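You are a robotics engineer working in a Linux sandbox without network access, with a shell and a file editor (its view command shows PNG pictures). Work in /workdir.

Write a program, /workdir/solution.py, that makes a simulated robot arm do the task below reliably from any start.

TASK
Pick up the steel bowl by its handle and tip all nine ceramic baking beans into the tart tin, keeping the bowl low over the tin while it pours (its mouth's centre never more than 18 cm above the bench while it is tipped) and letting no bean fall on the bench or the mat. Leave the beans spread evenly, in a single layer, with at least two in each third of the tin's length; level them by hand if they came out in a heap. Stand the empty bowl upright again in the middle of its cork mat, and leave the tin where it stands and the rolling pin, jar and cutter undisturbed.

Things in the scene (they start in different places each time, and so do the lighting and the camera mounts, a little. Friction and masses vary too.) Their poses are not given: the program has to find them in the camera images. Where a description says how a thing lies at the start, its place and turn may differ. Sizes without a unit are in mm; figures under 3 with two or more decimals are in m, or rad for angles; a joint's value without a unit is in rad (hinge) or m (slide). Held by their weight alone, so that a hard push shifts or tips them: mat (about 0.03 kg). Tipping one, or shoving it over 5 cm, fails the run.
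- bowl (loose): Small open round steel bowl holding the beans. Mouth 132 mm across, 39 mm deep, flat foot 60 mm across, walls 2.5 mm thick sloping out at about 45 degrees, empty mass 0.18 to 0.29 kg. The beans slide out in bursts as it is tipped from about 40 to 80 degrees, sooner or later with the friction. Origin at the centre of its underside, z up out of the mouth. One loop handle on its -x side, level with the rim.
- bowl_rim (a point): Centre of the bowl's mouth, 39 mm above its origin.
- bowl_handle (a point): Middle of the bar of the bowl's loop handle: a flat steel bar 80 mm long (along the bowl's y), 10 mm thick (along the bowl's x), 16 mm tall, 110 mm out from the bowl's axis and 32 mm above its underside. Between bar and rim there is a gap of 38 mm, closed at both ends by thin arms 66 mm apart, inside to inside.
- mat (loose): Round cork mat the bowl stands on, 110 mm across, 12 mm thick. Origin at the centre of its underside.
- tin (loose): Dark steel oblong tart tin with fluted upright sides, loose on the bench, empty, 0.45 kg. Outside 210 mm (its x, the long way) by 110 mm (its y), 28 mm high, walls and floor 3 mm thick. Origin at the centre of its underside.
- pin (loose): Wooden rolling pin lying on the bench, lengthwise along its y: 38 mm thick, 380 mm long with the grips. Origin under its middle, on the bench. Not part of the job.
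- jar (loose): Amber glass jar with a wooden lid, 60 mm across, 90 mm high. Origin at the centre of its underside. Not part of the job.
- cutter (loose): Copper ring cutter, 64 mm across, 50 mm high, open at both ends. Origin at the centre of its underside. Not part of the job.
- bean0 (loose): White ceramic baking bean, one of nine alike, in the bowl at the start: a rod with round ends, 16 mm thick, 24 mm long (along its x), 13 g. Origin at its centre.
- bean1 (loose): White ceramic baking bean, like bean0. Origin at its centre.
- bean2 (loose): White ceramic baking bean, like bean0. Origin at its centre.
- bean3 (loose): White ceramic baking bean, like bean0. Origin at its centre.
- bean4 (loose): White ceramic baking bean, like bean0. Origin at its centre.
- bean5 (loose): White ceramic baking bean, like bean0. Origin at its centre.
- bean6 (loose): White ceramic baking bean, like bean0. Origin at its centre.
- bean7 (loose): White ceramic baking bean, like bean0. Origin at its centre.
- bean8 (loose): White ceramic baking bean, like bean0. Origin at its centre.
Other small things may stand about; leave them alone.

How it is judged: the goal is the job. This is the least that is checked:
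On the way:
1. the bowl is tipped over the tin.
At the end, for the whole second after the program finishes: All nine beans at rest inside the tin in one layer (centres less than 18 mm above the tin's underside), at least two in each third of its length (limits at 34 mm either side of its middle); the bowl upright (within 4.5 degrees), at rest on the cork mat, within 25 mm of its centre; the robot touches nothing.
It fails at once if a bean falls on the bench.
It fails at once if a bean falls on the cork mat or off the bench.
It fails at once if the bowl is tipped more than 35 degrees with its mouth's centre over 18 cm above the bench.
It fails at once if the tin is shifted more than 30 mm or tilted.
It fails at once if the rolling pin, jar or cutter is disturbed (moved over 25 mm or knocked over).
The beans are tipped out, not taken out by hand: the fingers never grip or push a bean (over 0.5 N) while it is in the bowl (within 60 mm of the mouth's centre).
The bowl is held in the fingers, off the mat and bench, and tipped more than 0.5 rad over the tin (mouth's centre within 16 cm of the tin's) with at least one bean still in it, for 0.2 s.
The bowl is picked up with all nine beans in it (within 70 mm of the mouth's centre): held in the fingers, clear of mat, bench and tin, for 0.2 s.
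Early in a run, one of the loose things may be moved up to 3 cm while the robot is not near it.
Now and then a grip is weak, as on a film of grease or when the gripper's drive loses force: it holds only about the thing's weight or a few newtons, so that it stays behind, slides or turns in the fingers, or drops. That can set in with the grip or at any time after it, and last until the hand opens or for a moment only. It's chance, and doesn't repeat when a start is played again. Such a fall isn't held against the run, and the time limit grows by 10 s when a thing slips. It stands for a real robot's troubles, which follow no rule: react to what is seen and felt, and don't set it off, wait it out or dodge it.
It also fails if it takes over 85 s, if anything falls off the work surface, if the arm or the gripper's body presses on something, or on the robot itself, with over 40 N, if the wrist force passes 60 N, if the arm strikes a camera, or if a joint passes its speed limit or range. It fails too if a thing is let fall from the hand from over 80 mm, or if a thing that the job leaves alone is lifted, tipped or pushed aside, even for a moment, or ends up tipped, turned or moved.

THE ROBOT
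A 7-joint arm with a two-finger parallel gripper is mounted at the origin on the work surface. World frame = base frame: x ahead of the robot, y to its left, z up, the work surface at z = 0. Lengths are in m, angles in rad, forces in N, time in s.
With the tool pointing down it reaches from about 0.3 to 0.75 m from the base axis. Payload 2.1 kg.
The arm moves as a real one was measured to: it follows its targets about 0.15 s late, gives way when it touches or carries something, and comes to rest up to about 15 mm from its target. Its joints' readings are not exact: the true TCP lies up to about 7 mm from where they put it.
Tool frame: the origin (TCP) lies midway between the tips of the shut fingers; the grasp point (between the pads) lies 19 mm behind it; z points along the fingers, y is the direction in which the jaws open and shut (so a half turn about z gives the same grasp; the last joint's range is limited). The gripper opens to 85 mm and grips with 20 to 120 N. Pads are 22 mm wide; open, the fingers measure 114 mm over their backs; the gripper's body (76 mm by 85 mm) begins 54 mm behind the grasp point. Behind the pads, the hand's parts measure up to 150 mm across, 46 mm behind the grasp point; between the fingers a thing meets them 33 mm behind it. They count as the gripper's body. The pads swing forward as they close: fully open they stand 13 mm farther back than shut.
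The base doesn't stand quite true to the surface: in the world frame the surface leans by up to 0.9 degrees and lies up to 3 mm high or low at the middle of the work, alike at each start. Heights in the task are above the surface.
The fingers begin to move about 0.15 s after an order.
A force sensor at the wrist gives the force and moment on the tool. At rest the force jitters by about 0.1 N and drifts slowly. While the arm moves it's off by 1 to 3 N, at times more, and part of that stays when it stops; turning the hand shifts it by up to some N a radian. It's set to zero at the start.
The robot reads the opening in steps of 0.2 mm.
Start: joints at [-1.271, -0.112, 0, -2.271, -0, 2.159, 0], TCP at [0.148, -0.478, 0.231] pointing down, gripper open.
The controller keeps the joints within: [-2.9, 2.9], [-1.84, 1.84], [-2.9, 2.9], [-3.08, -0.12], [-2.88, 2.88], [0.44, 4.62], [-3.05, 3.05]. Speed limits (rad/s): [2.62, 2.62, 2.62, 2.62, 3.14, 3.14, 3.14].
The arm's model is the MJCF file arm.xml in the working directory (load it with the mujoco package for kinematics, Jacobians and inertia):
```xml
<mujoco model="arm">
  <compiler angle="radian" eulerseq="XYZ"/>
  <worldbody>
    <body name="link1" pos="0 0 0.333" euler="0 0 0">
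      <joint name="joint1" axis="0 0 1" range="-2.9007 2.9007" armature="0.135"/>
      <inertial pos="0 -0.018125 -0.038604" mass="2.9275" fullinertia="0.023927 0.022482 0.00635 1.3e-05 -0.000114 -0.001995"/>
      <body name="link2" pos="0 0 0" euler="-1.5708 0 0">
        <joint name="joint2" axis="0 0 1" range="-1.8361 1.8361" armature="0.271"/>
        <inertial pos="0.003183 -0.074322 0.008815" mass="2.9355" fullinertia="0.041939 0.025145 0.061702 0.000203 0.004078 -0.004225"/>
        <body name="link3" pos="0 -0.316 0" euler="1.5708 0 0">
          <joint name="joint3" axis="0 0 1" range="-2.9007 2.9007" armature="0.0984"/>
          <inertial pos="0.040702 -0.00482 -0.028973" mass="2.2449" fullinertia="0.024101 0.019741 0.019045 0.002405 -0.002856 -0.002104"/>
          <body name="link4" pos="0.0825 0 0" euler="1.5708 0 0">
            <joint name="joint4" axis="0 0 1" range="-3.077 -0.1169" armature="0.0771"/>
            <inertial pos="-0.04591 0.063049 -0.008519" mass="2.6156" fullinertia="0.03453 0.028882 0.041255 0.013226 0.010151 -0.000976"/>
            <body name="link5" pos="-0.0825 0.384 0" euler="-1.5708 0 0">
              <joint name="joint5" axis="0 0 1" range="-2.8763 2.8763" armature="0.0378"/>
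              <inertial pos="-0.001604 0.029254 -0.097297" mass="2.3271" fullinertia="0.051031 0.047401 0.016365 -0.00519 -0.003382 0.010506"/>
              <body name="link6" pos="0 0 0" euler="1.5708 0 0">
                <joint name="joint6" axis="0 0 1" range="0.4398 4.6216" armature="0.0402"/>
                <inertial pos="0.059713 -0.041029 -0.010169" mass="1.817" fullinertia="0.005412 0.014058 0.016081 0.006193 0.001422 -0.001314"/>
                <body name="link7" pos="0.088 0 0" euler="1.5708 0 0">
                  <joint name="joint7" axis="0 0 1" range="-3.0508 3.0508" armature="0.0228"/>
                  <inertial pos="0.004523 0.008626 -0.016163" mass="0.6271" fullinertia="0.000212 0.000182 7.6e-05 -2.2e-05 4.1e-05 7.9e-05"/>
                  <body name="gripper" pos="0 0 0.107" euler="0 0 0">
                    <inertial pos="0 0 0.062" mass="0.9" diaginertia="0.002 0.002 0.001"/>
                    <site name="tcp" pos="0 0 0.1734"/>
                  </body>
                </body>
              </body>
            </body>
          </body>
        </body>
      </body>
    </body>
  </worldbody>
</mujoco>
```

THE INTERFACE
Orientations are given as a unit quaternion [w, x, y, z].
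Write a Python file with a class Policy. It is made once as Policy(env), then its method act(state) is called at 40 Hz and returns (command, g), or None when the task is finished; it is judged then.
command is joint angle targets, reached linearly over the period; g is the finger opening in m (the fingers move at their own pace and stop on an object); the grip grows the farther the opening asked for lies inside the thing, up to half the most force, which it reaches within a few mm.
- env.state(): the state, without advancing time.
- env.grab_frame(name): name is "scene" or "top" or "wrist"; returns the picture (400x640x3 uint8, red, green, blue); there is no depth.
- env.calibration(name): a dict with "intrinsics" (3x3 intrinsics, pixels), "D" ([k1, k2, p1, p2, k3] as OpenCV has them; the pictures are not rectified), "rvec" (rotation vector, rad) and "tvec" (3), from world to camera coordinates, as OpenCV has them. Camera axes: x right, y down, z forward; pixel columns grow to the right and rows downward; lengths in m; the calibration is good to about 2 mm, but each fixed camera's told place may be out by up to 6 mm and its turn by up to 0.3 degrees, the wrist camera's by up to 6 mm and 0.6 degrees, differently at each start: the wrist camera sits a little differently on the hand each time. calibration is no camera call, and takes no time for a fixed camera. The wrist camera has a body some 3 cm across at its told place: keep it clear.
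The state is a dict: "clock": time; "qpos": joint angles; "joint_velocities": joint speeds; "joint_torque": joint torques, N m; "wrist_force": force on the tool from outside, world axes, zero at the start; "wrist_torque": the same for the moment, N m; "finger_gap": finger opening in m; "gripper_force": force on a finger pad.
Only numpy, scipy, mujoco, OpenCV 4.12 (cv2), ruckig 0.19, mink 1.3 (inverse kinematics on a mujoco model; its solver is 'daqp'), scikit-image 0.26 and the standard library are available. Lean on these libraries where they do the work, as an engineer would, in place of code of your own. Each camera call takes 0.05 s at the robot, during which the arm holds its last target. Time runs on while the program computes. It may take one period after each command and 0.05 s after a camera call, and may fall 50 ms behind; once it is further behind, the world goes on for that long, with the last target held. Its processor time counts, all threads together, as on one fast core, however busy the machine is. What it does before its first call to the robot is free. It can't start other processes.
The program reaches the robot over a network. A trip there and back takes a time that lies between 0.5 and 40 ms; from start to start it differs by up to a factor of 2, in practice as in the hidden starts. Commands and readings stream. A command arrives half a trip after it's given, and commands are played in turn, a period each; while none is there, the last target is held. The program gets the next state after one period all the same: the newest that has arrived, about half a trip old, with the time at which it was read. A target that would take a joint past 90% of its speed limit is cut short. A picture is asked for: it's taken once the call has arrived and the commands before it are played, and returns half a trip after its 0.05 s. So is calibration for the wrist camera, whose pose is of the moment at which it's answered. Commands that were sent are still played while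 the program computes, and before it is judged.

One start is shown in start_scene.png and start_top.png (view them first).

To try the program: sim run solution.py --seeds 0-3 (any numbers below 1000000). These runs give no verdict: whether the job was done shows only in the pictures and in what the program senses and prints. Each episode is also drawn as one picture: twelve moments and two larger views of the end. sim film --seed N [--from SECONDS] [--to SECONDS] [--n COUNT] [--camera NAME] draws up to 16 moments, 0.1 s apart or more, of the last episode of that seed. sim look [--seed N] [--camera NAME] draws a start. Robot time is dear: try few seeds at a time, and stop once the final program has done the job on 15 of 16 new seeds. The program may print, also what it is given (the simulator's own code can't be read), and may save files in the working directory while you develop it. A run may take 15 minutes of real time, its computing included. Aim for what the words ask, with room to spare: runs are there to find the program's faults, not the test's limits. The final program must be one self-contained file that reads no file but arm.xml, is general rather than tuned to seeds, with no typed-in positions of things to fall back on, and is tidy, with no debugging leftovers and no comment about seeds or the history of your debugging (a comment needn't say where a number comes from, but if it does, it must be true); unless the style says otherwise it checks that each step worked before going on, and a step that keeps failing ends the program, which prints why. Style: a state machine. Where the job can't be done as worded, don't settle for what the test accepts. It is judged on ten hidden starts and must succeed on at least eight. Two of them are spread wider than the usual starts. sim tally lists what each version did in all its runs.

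View /workdir/start_scene.png

View /workdir/start_top.png

```bash
cd /workdir; ls -la; sim --help; sim run --help; sim film --help; sim look --help; nproc; python --version
```

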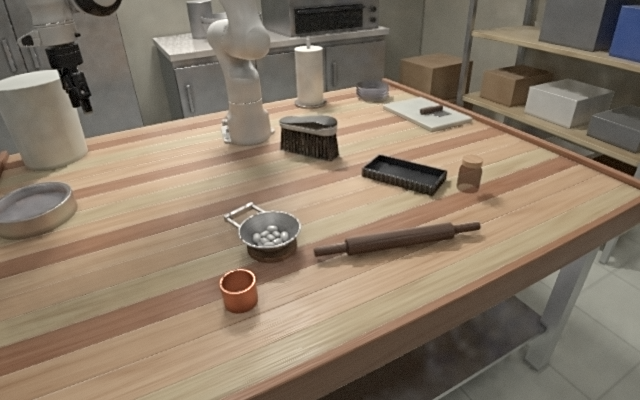

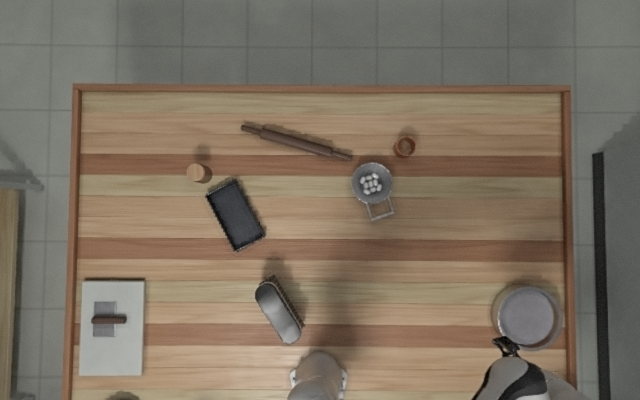

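```text
total 656
drwxr-xr-x  3 agent agent   4096 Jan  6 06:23 .
drwxr-xr-x 23 root  root    4096 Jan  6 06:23 ..
-rw-r--r--  1 agent agent   2521 Jan  1  1970 arm.xml
drwxr-xr-x  2 agent agent   4096 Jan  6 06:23 pics
-rw-r--r--  1 agent agent 349423 Jan  1  1970 start_scene.png
-rw-r--r--  1 agent agent 300548 Jan  1  1970 start_top.png
usage: sim [-h] {run,look,film,tally} ...

positional arguments:
  {run,look,film,tally}

options:
  -h, --help            show this help message and exit
usage: sim run [-h] [--seeds SEEDS] [--film] program

positional arguments:
  program

options:
  -h, --help     show this help message and exit
  --seeds SEEDS
  --film
usage: sim film [-h] [--seed SEED] [--from START] [--to STOP] [--n N]
                [--camera CAMERA]

options:
  -h, --help       show this help message and exit
  --seed SEED
  --from START
  --to STOP
  --n N
  --camera CAMERA
usage: sim look [-h] [--seed SEED] [--camera CAMERA]

options:
  -h, --help       show this help message and exit
  --seed SEED
  --camera CAMERA
4
Python 3.13.15
```

```bash
cd /workdir; for s in 0 1 2 3 4 5; do sim look --seed $s; done; sim look --seed 0 --camera wrist; ls -la pics
```

```text
picture: /workdir/pics/look_1.png
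picture: /workdir/pics/look_2.png
picture: /workdir/pics/look_3.png
picture: /workdir/pics/look_4.png
picture: /workdir/pics/look_5.png
picture: /workdir/pics/look_6.png
picture: /workdir/pics/look_7.png
total 2412
drwxr-xr-x 2 agent agent   4096 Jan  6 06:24 .
drwxr-xr-x 3 agent agent   4096 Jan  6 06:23 ..
-rw-r--r-- 1 agent agent 340948 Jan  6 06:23 look_1.png
-rw-r--r-- 1 agent agent 355595 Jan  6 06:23 look_2.png
-rw-r--r-- 1 agent agent 348701 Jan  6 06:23 look_3.png
-rw-r--r-- 1 agent agent 342565 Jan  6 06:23 look_4.png
-rw-r--r-- 1 agent agent 350424 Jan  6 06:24 look_5.png
-rw-r--r-- 1 agent agent 351932 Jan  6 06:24 look_6.png
-rw-r--r-- 1 agent agent 358861 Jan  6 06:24 look_7.png
```

```bash
cd /workdir; for s in 0 1 2 3 4 5 6 7 8 9 10 11; do sim look --seed $s --camera top; done >/dev/null; python -c "
import cv2,numpy as np
im=[cv2.imread(f'pics/look_{i}.png') for i in range(1,7)]
print(im[0].shape)
cv2.imwrite('m1.png',np.vstack([np.hstack(im[i:i+2]) for i in (0,2,4)]))
im=[cv2.imread(f'pics/look_{i}.png') for i in range(8,20)]
cv2.imwrite('m2.png',np.vstack([np.hstack(im[i:i+3]) for i in (0,3,6,9)]))
"
```

View /workdir/m1.png

View /workdir/m2.png

View /workdir/pics/look_7.png

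```text
(400, 640, 3)
```

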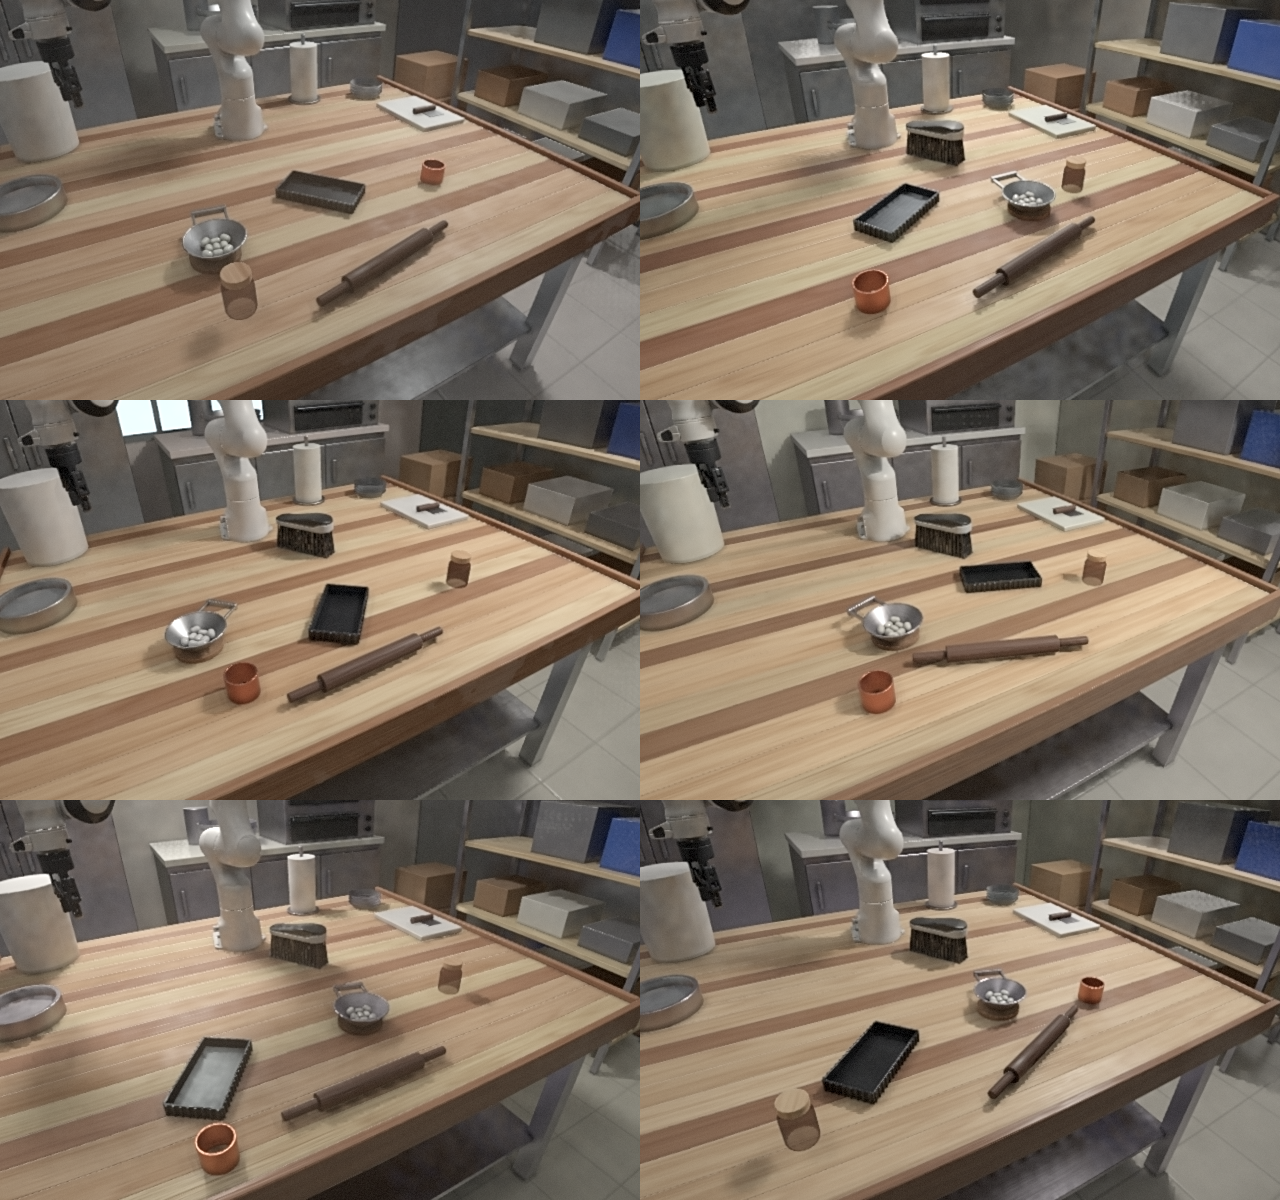

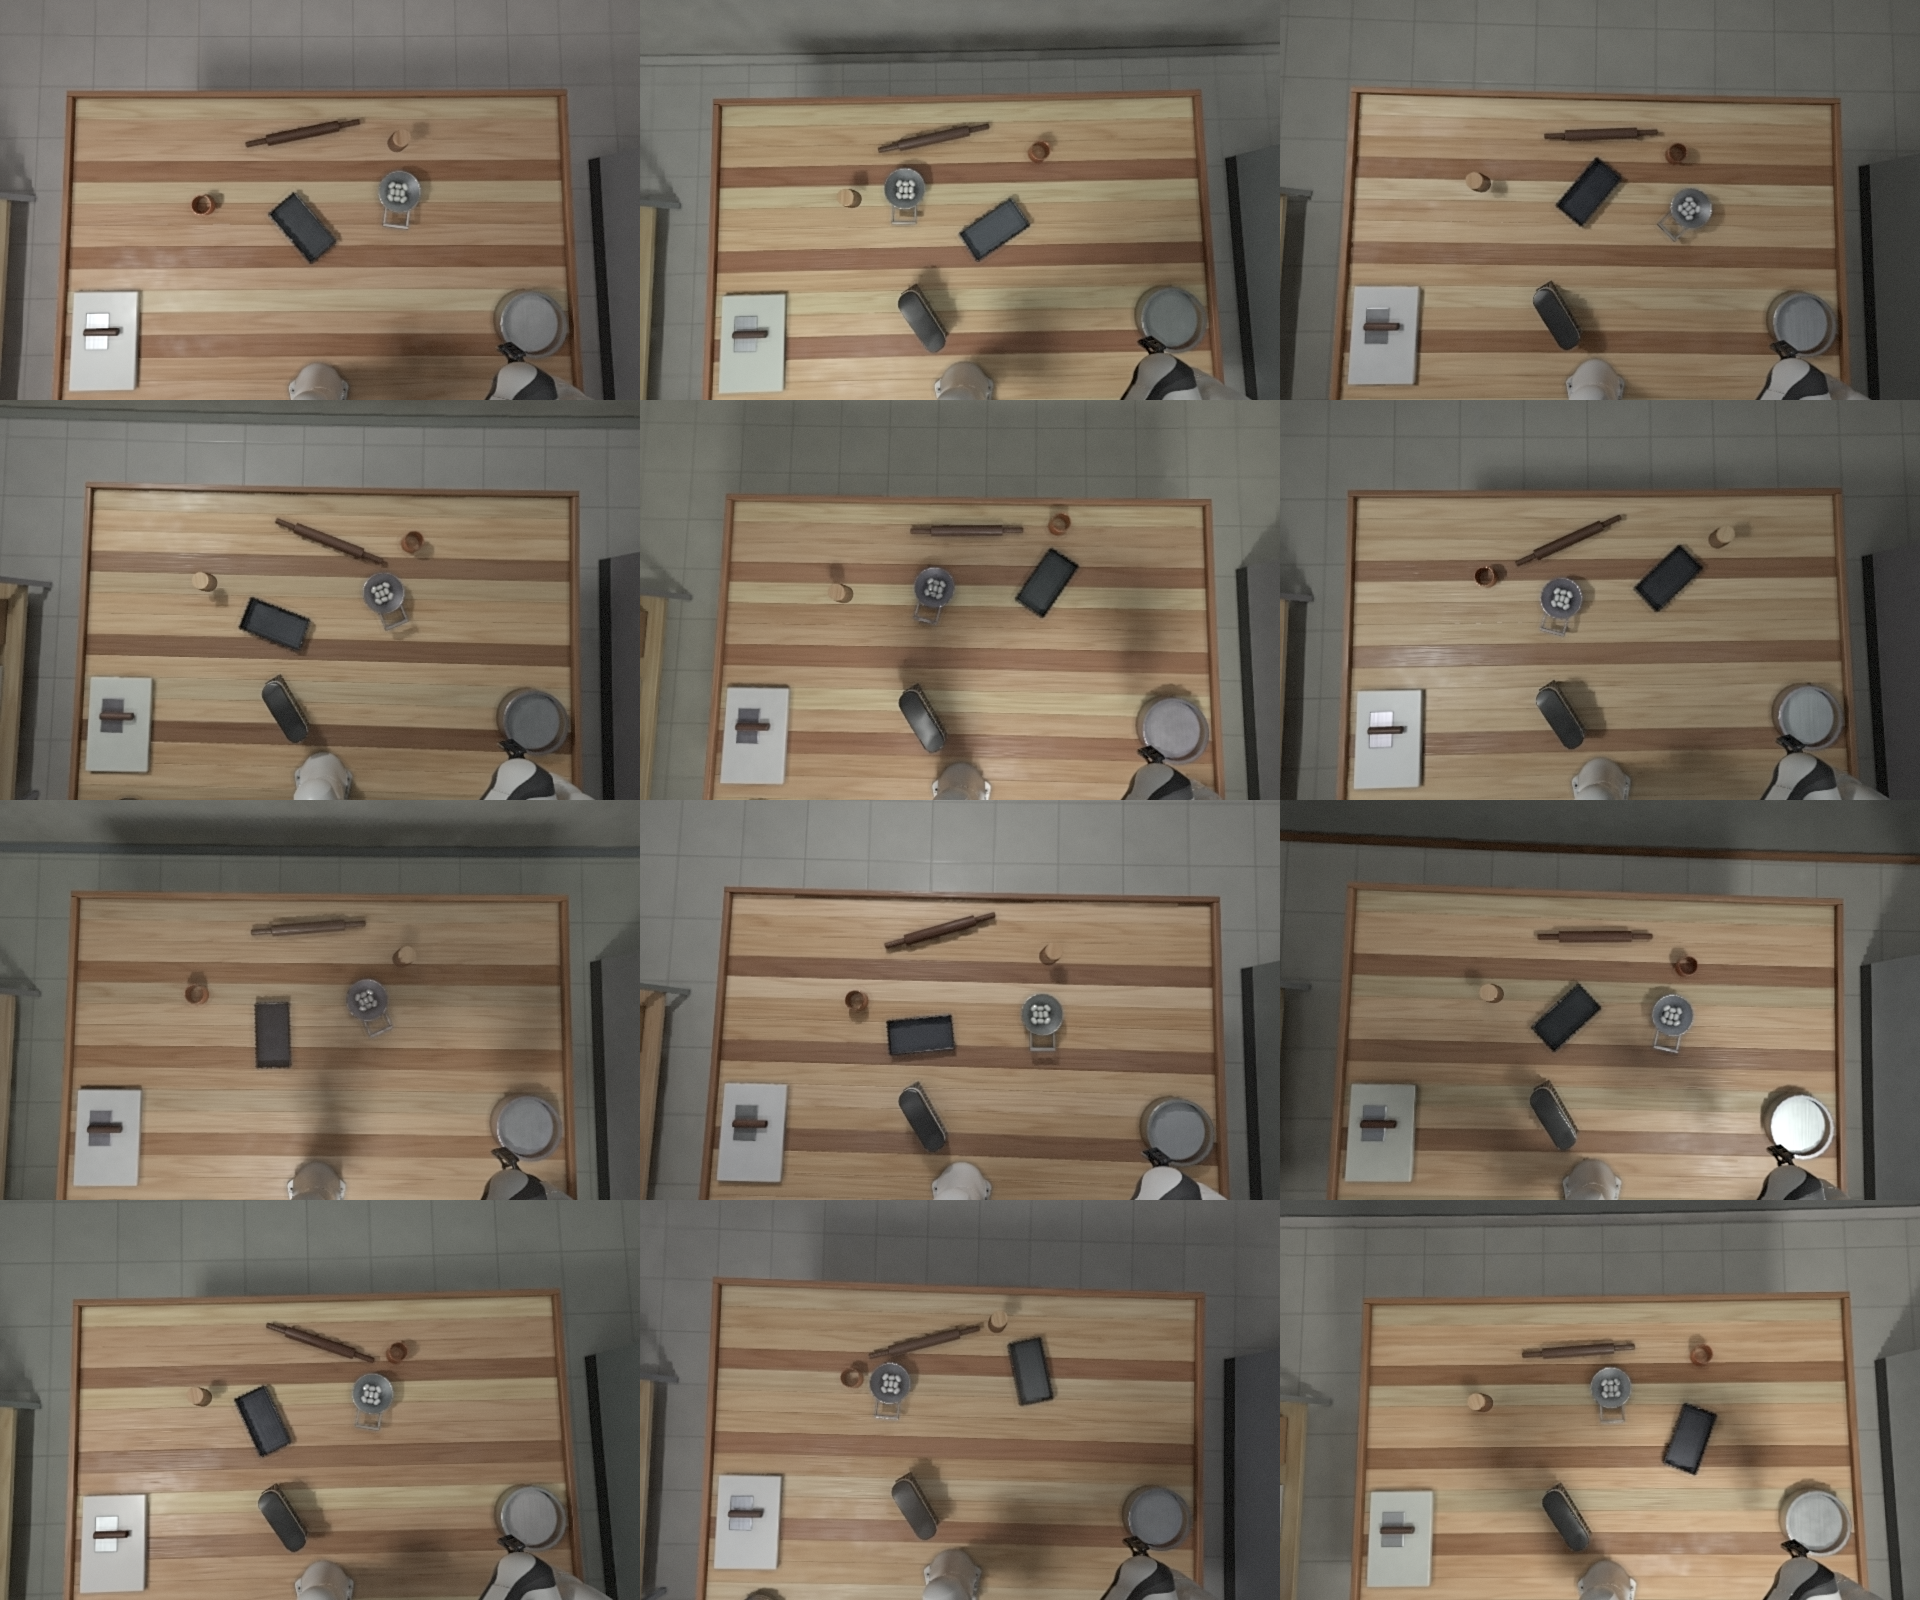

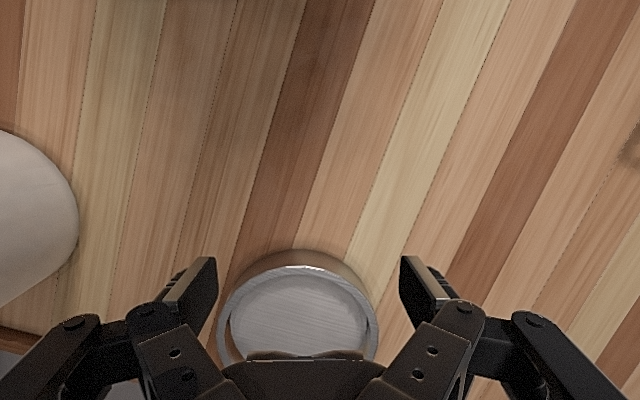

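```bash
mkdir -p /workdir/dev/data; cd /workdir; cat > dev/probe0.py <<'E'
import numpy as np, pickle, time
class Policy:
    def __init__(s, env): s.env=env
    def act(s, st):
        d={'st':st}
        for c in ('top','scene','wrist'):
            d[c]=(s.env.grab_frame(c), s.env.calibration(c))
            print(c,d[c][1])
        print(st)
        pickle.dump(d,open(f'dev/data/p0_{time.time():.3f}.pkl','wb'))
        return None
E
sim run dev/probe0.py --seeds 0-2; ls dev/data; python -c "
import mujoco,os
os.environ['MUJOCO_GL']='osmesa'
print(mujoco.__version__)"
```

```text
seed 0: ran (1.57 s)
  peaks (forces smoothed over 0.04 s; joint_speed as a share of its limit): {'wrist_N': 0.06, 'joint_speed': 0.0}
  printed:
    top {'intrinsics': array([[364.69705947,   0.        , 317.66498961],
           [  0.        , 364.69705947, 198.35073372],
           [  0.        ,   0.        ,   1.        ]]), 'D': array([0.01906527, 0.        , 0.        , 0.        , 0.        ]), 'rvec': array([ 2.18234981, -2.19770088,  0.0897723 ]), 'tvec': array([0.0050765 , 0.59622294, 1.1611279 ])}
    scene {'intrinsics': array([[399.08902806,   0.        , 323.93162015],
           [  0.        , 399.08902806, 197.94963967],
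           [  0.        ,   0.        ,   1.        ]]), 'D': array([-0.07750427,  0.        ,  0.        ,  0.        ,  0.        ]), 'rvec': array([ 1.89621701,  1.12759753, -0.61928474]), 'tvec': array([-0.29077419, -0.22210496,  1.41038665])}
    wrist {'intrinsics': array([[301.86744639,   0.        , 315.10916852],
           [  0.        , 301.86744639, 200.00937572],
           [  0.        ,   0.        ,   1.        ]]), 'D': array([-0.0066991,  0.       ,  0.       ,  0.       ,  0.       ]), 'rvec': array([-2.84124493, -0.42877117, -0.05924318]), 'tvec': array([-0.00495191, -0.51577151,  0.24303141])}
    {'clock': 0.0, 'qpos': array([-1.27100973e+00, -1.07740111e-01,  1.86727027e-05, -2.27009876e+00,
           -1.52561047e-07,  2.15922208e+00,  1.84321185e-05]), 'joint_velocities': array([-0.00258864, -0.00109536, -0.00266474,  0.00083502,  0.00116738,
            0.00445408,  0.00070013]), 'joint_torque': array([ -0.04480028, -27.80305269,  -0.10937186,  23.24130896,
             0.65873149,   2.49104038,  -0.03214626]), 'wrist_force': array([0., 0., 0.]), 'wrist_torque': array([-0.00170759, -0.00110453, -0.00256848]), 'gripper_force': 0.0, 'finger_gap': 0.085332}
seed 1: ran (1.61 s)
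  peaks (forces smoothed over 0.04 s; joint_speed as a share of its limit): {'wrist_N': 0.06, 'joint_speed': 0.0}
  printed:
    top {'intrinsics': array([[364.69705947,   0.        , 317.66498961],
           [  0.        , 364.69705947, 198.35073372],
           [  0.        ,   0.        ,   1.        ]]), 'D': array([0.01906527, 0.        , 0.        , 0.        , 0.        ]), 'rvec': array([ 2.16111643, -2.20459357,  0.09609043]), 'tvec': array([0.02725563, 0.59150154, 1.17749463])}
    scene {'intrinsics': array([[399.08902806,   0.        , 323.93162015],
           [  0.        , 399.08902806, 197.94963967],
           [  0.        ,   0.        ,   1.        ]]), 'D': array([-0.07750427,  0.        ,  0.        ,  0.        ,  0.        ]), 'rvec': array([ 1.87394778,  1.08279785, -0.61565893]), 'tvec': array([-0.31228629, -0.20528149,  1.40183209])}
    wrist {'intrinsics': array([[301.86744639,   0.        , 315.10916852],
           [  0.        , 301.86744639, 200.00937572],
           [  0.        ,   0.        ,   1.        ]]), 'D': array([-0.0066991,  0.       ,  0.       ,  0.       ,  0.       ]), 'rvec': array([-2.8412448 , -0.42877138, -0.05924348]), 'tvec': array([-0.00494952, -0.51577252,  0.24303603])}
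    {'clock': 0.0, 'qpos': array([-1.27099790e+00, -1.07729269e-01,  2.17523449e-06, -2.27011054e+00,
            3.18916365e-06,  2.15925337e+00, -4.95000637e-06]), 'joint_velocities': array([-0.00221411, -0.00014418,  0.00222176,  0.00305073,  0.00148888,
            0.00250997,  0.0014339 ]), 'joint_torque': array([ -0.04032907, -27.76978262,  -0.09337773,  23.28091326,
             0.68836804,   2.50381841,  -0.03266718]), 'wrist_force': array([0., 0., 0.]), 'wrist_torque': array([ 0.0025346 , -0.00579906,  0.00171571]), 'gripper_force': 0.0, 'finger_gap': 0.085332}
seed 2: ran (1.61 s)
  peaks (forces smoothed over 0.04 s; joint_speed as a share of its limit): {'wrist_N': 0.06, 'joint_speed': 0.0}
  printed:
    top {'intrinsics': array([[364.69705947,   0.        , 317.66498961],
           [  0.        , 364.69705947, 198.35073372],
           [  0.        ,   0.        ,   1.        ]]), 'D': array([0.01906527, 0.        , 0.        , 0.        , 0.        ]), 'rvec': array([ 2.21543882, -2.18070602,  0.12088852]), 'tvec': array([-0.00760502,  0.59840555,  1.18500841])}
    scene {'intrinsics': array([[399.08902806,   0.        , 323.93162015],
           [  0.        , 399.08902806, 197.94963967],
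           [  0.        ,   0.        ,   1.        ]]), 'D': array([-0.07750427,  0.        ,  0.        ,  0.        ,  0.        ]), 'rvec': array([ 1.89910008,  1.12621646, -0.65206156]), 'tvec': array([-0.27733468, -0.23037233,  1.4222799 ])}
    wrist {'intrinsics': array([[301.86744639,   0.        , 315.10916852],
           [  0.        , 301.86744639, 200.00937572],
           [  0.        ,   0.        ,   1.        ]]), 'D': array([-0.0066991,  0.       ,  0.       ,  0.       ,  0.       ]), 'rvec': array([-2.8412448 , -0.42877138, -0.05924348]), 'tvec': array([-0.00494526, -0.51578026,  0.24303895])}
    {'clock': 0.0, 'qpos': array([-1.27098197e+00, -1.07728864e-01,  9.78357294e-06, -2.27009986e+00,
           -9.68118841e-06,  2.15926286e+00,  2.93373317e-06]), 'joint_velocities': array([ 0.00156918,  0.00087771,  0.00099132, -0.0010322 ,  0.0011727 ,
            0.00120311,  0.00064219]), 'joint_torque': array([ -0.04540049, -27.80032077,  -0.14310248,  23.24094606,
             0.66784618,   2.49329837,  -0.0681331 ]), 'wrist_force': array([0., 0., 0.]), 'wrist_torque': array([ 0.00063833,  0.00333021, -0.00181376]), 'gripper_force': 0.0, 'finger_gap': 0.085332}
3 run
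p0_1799216804.375.pkl
p0_1799216804.380.pkl
p0_1799216804.385.pkl
3.10.0
```

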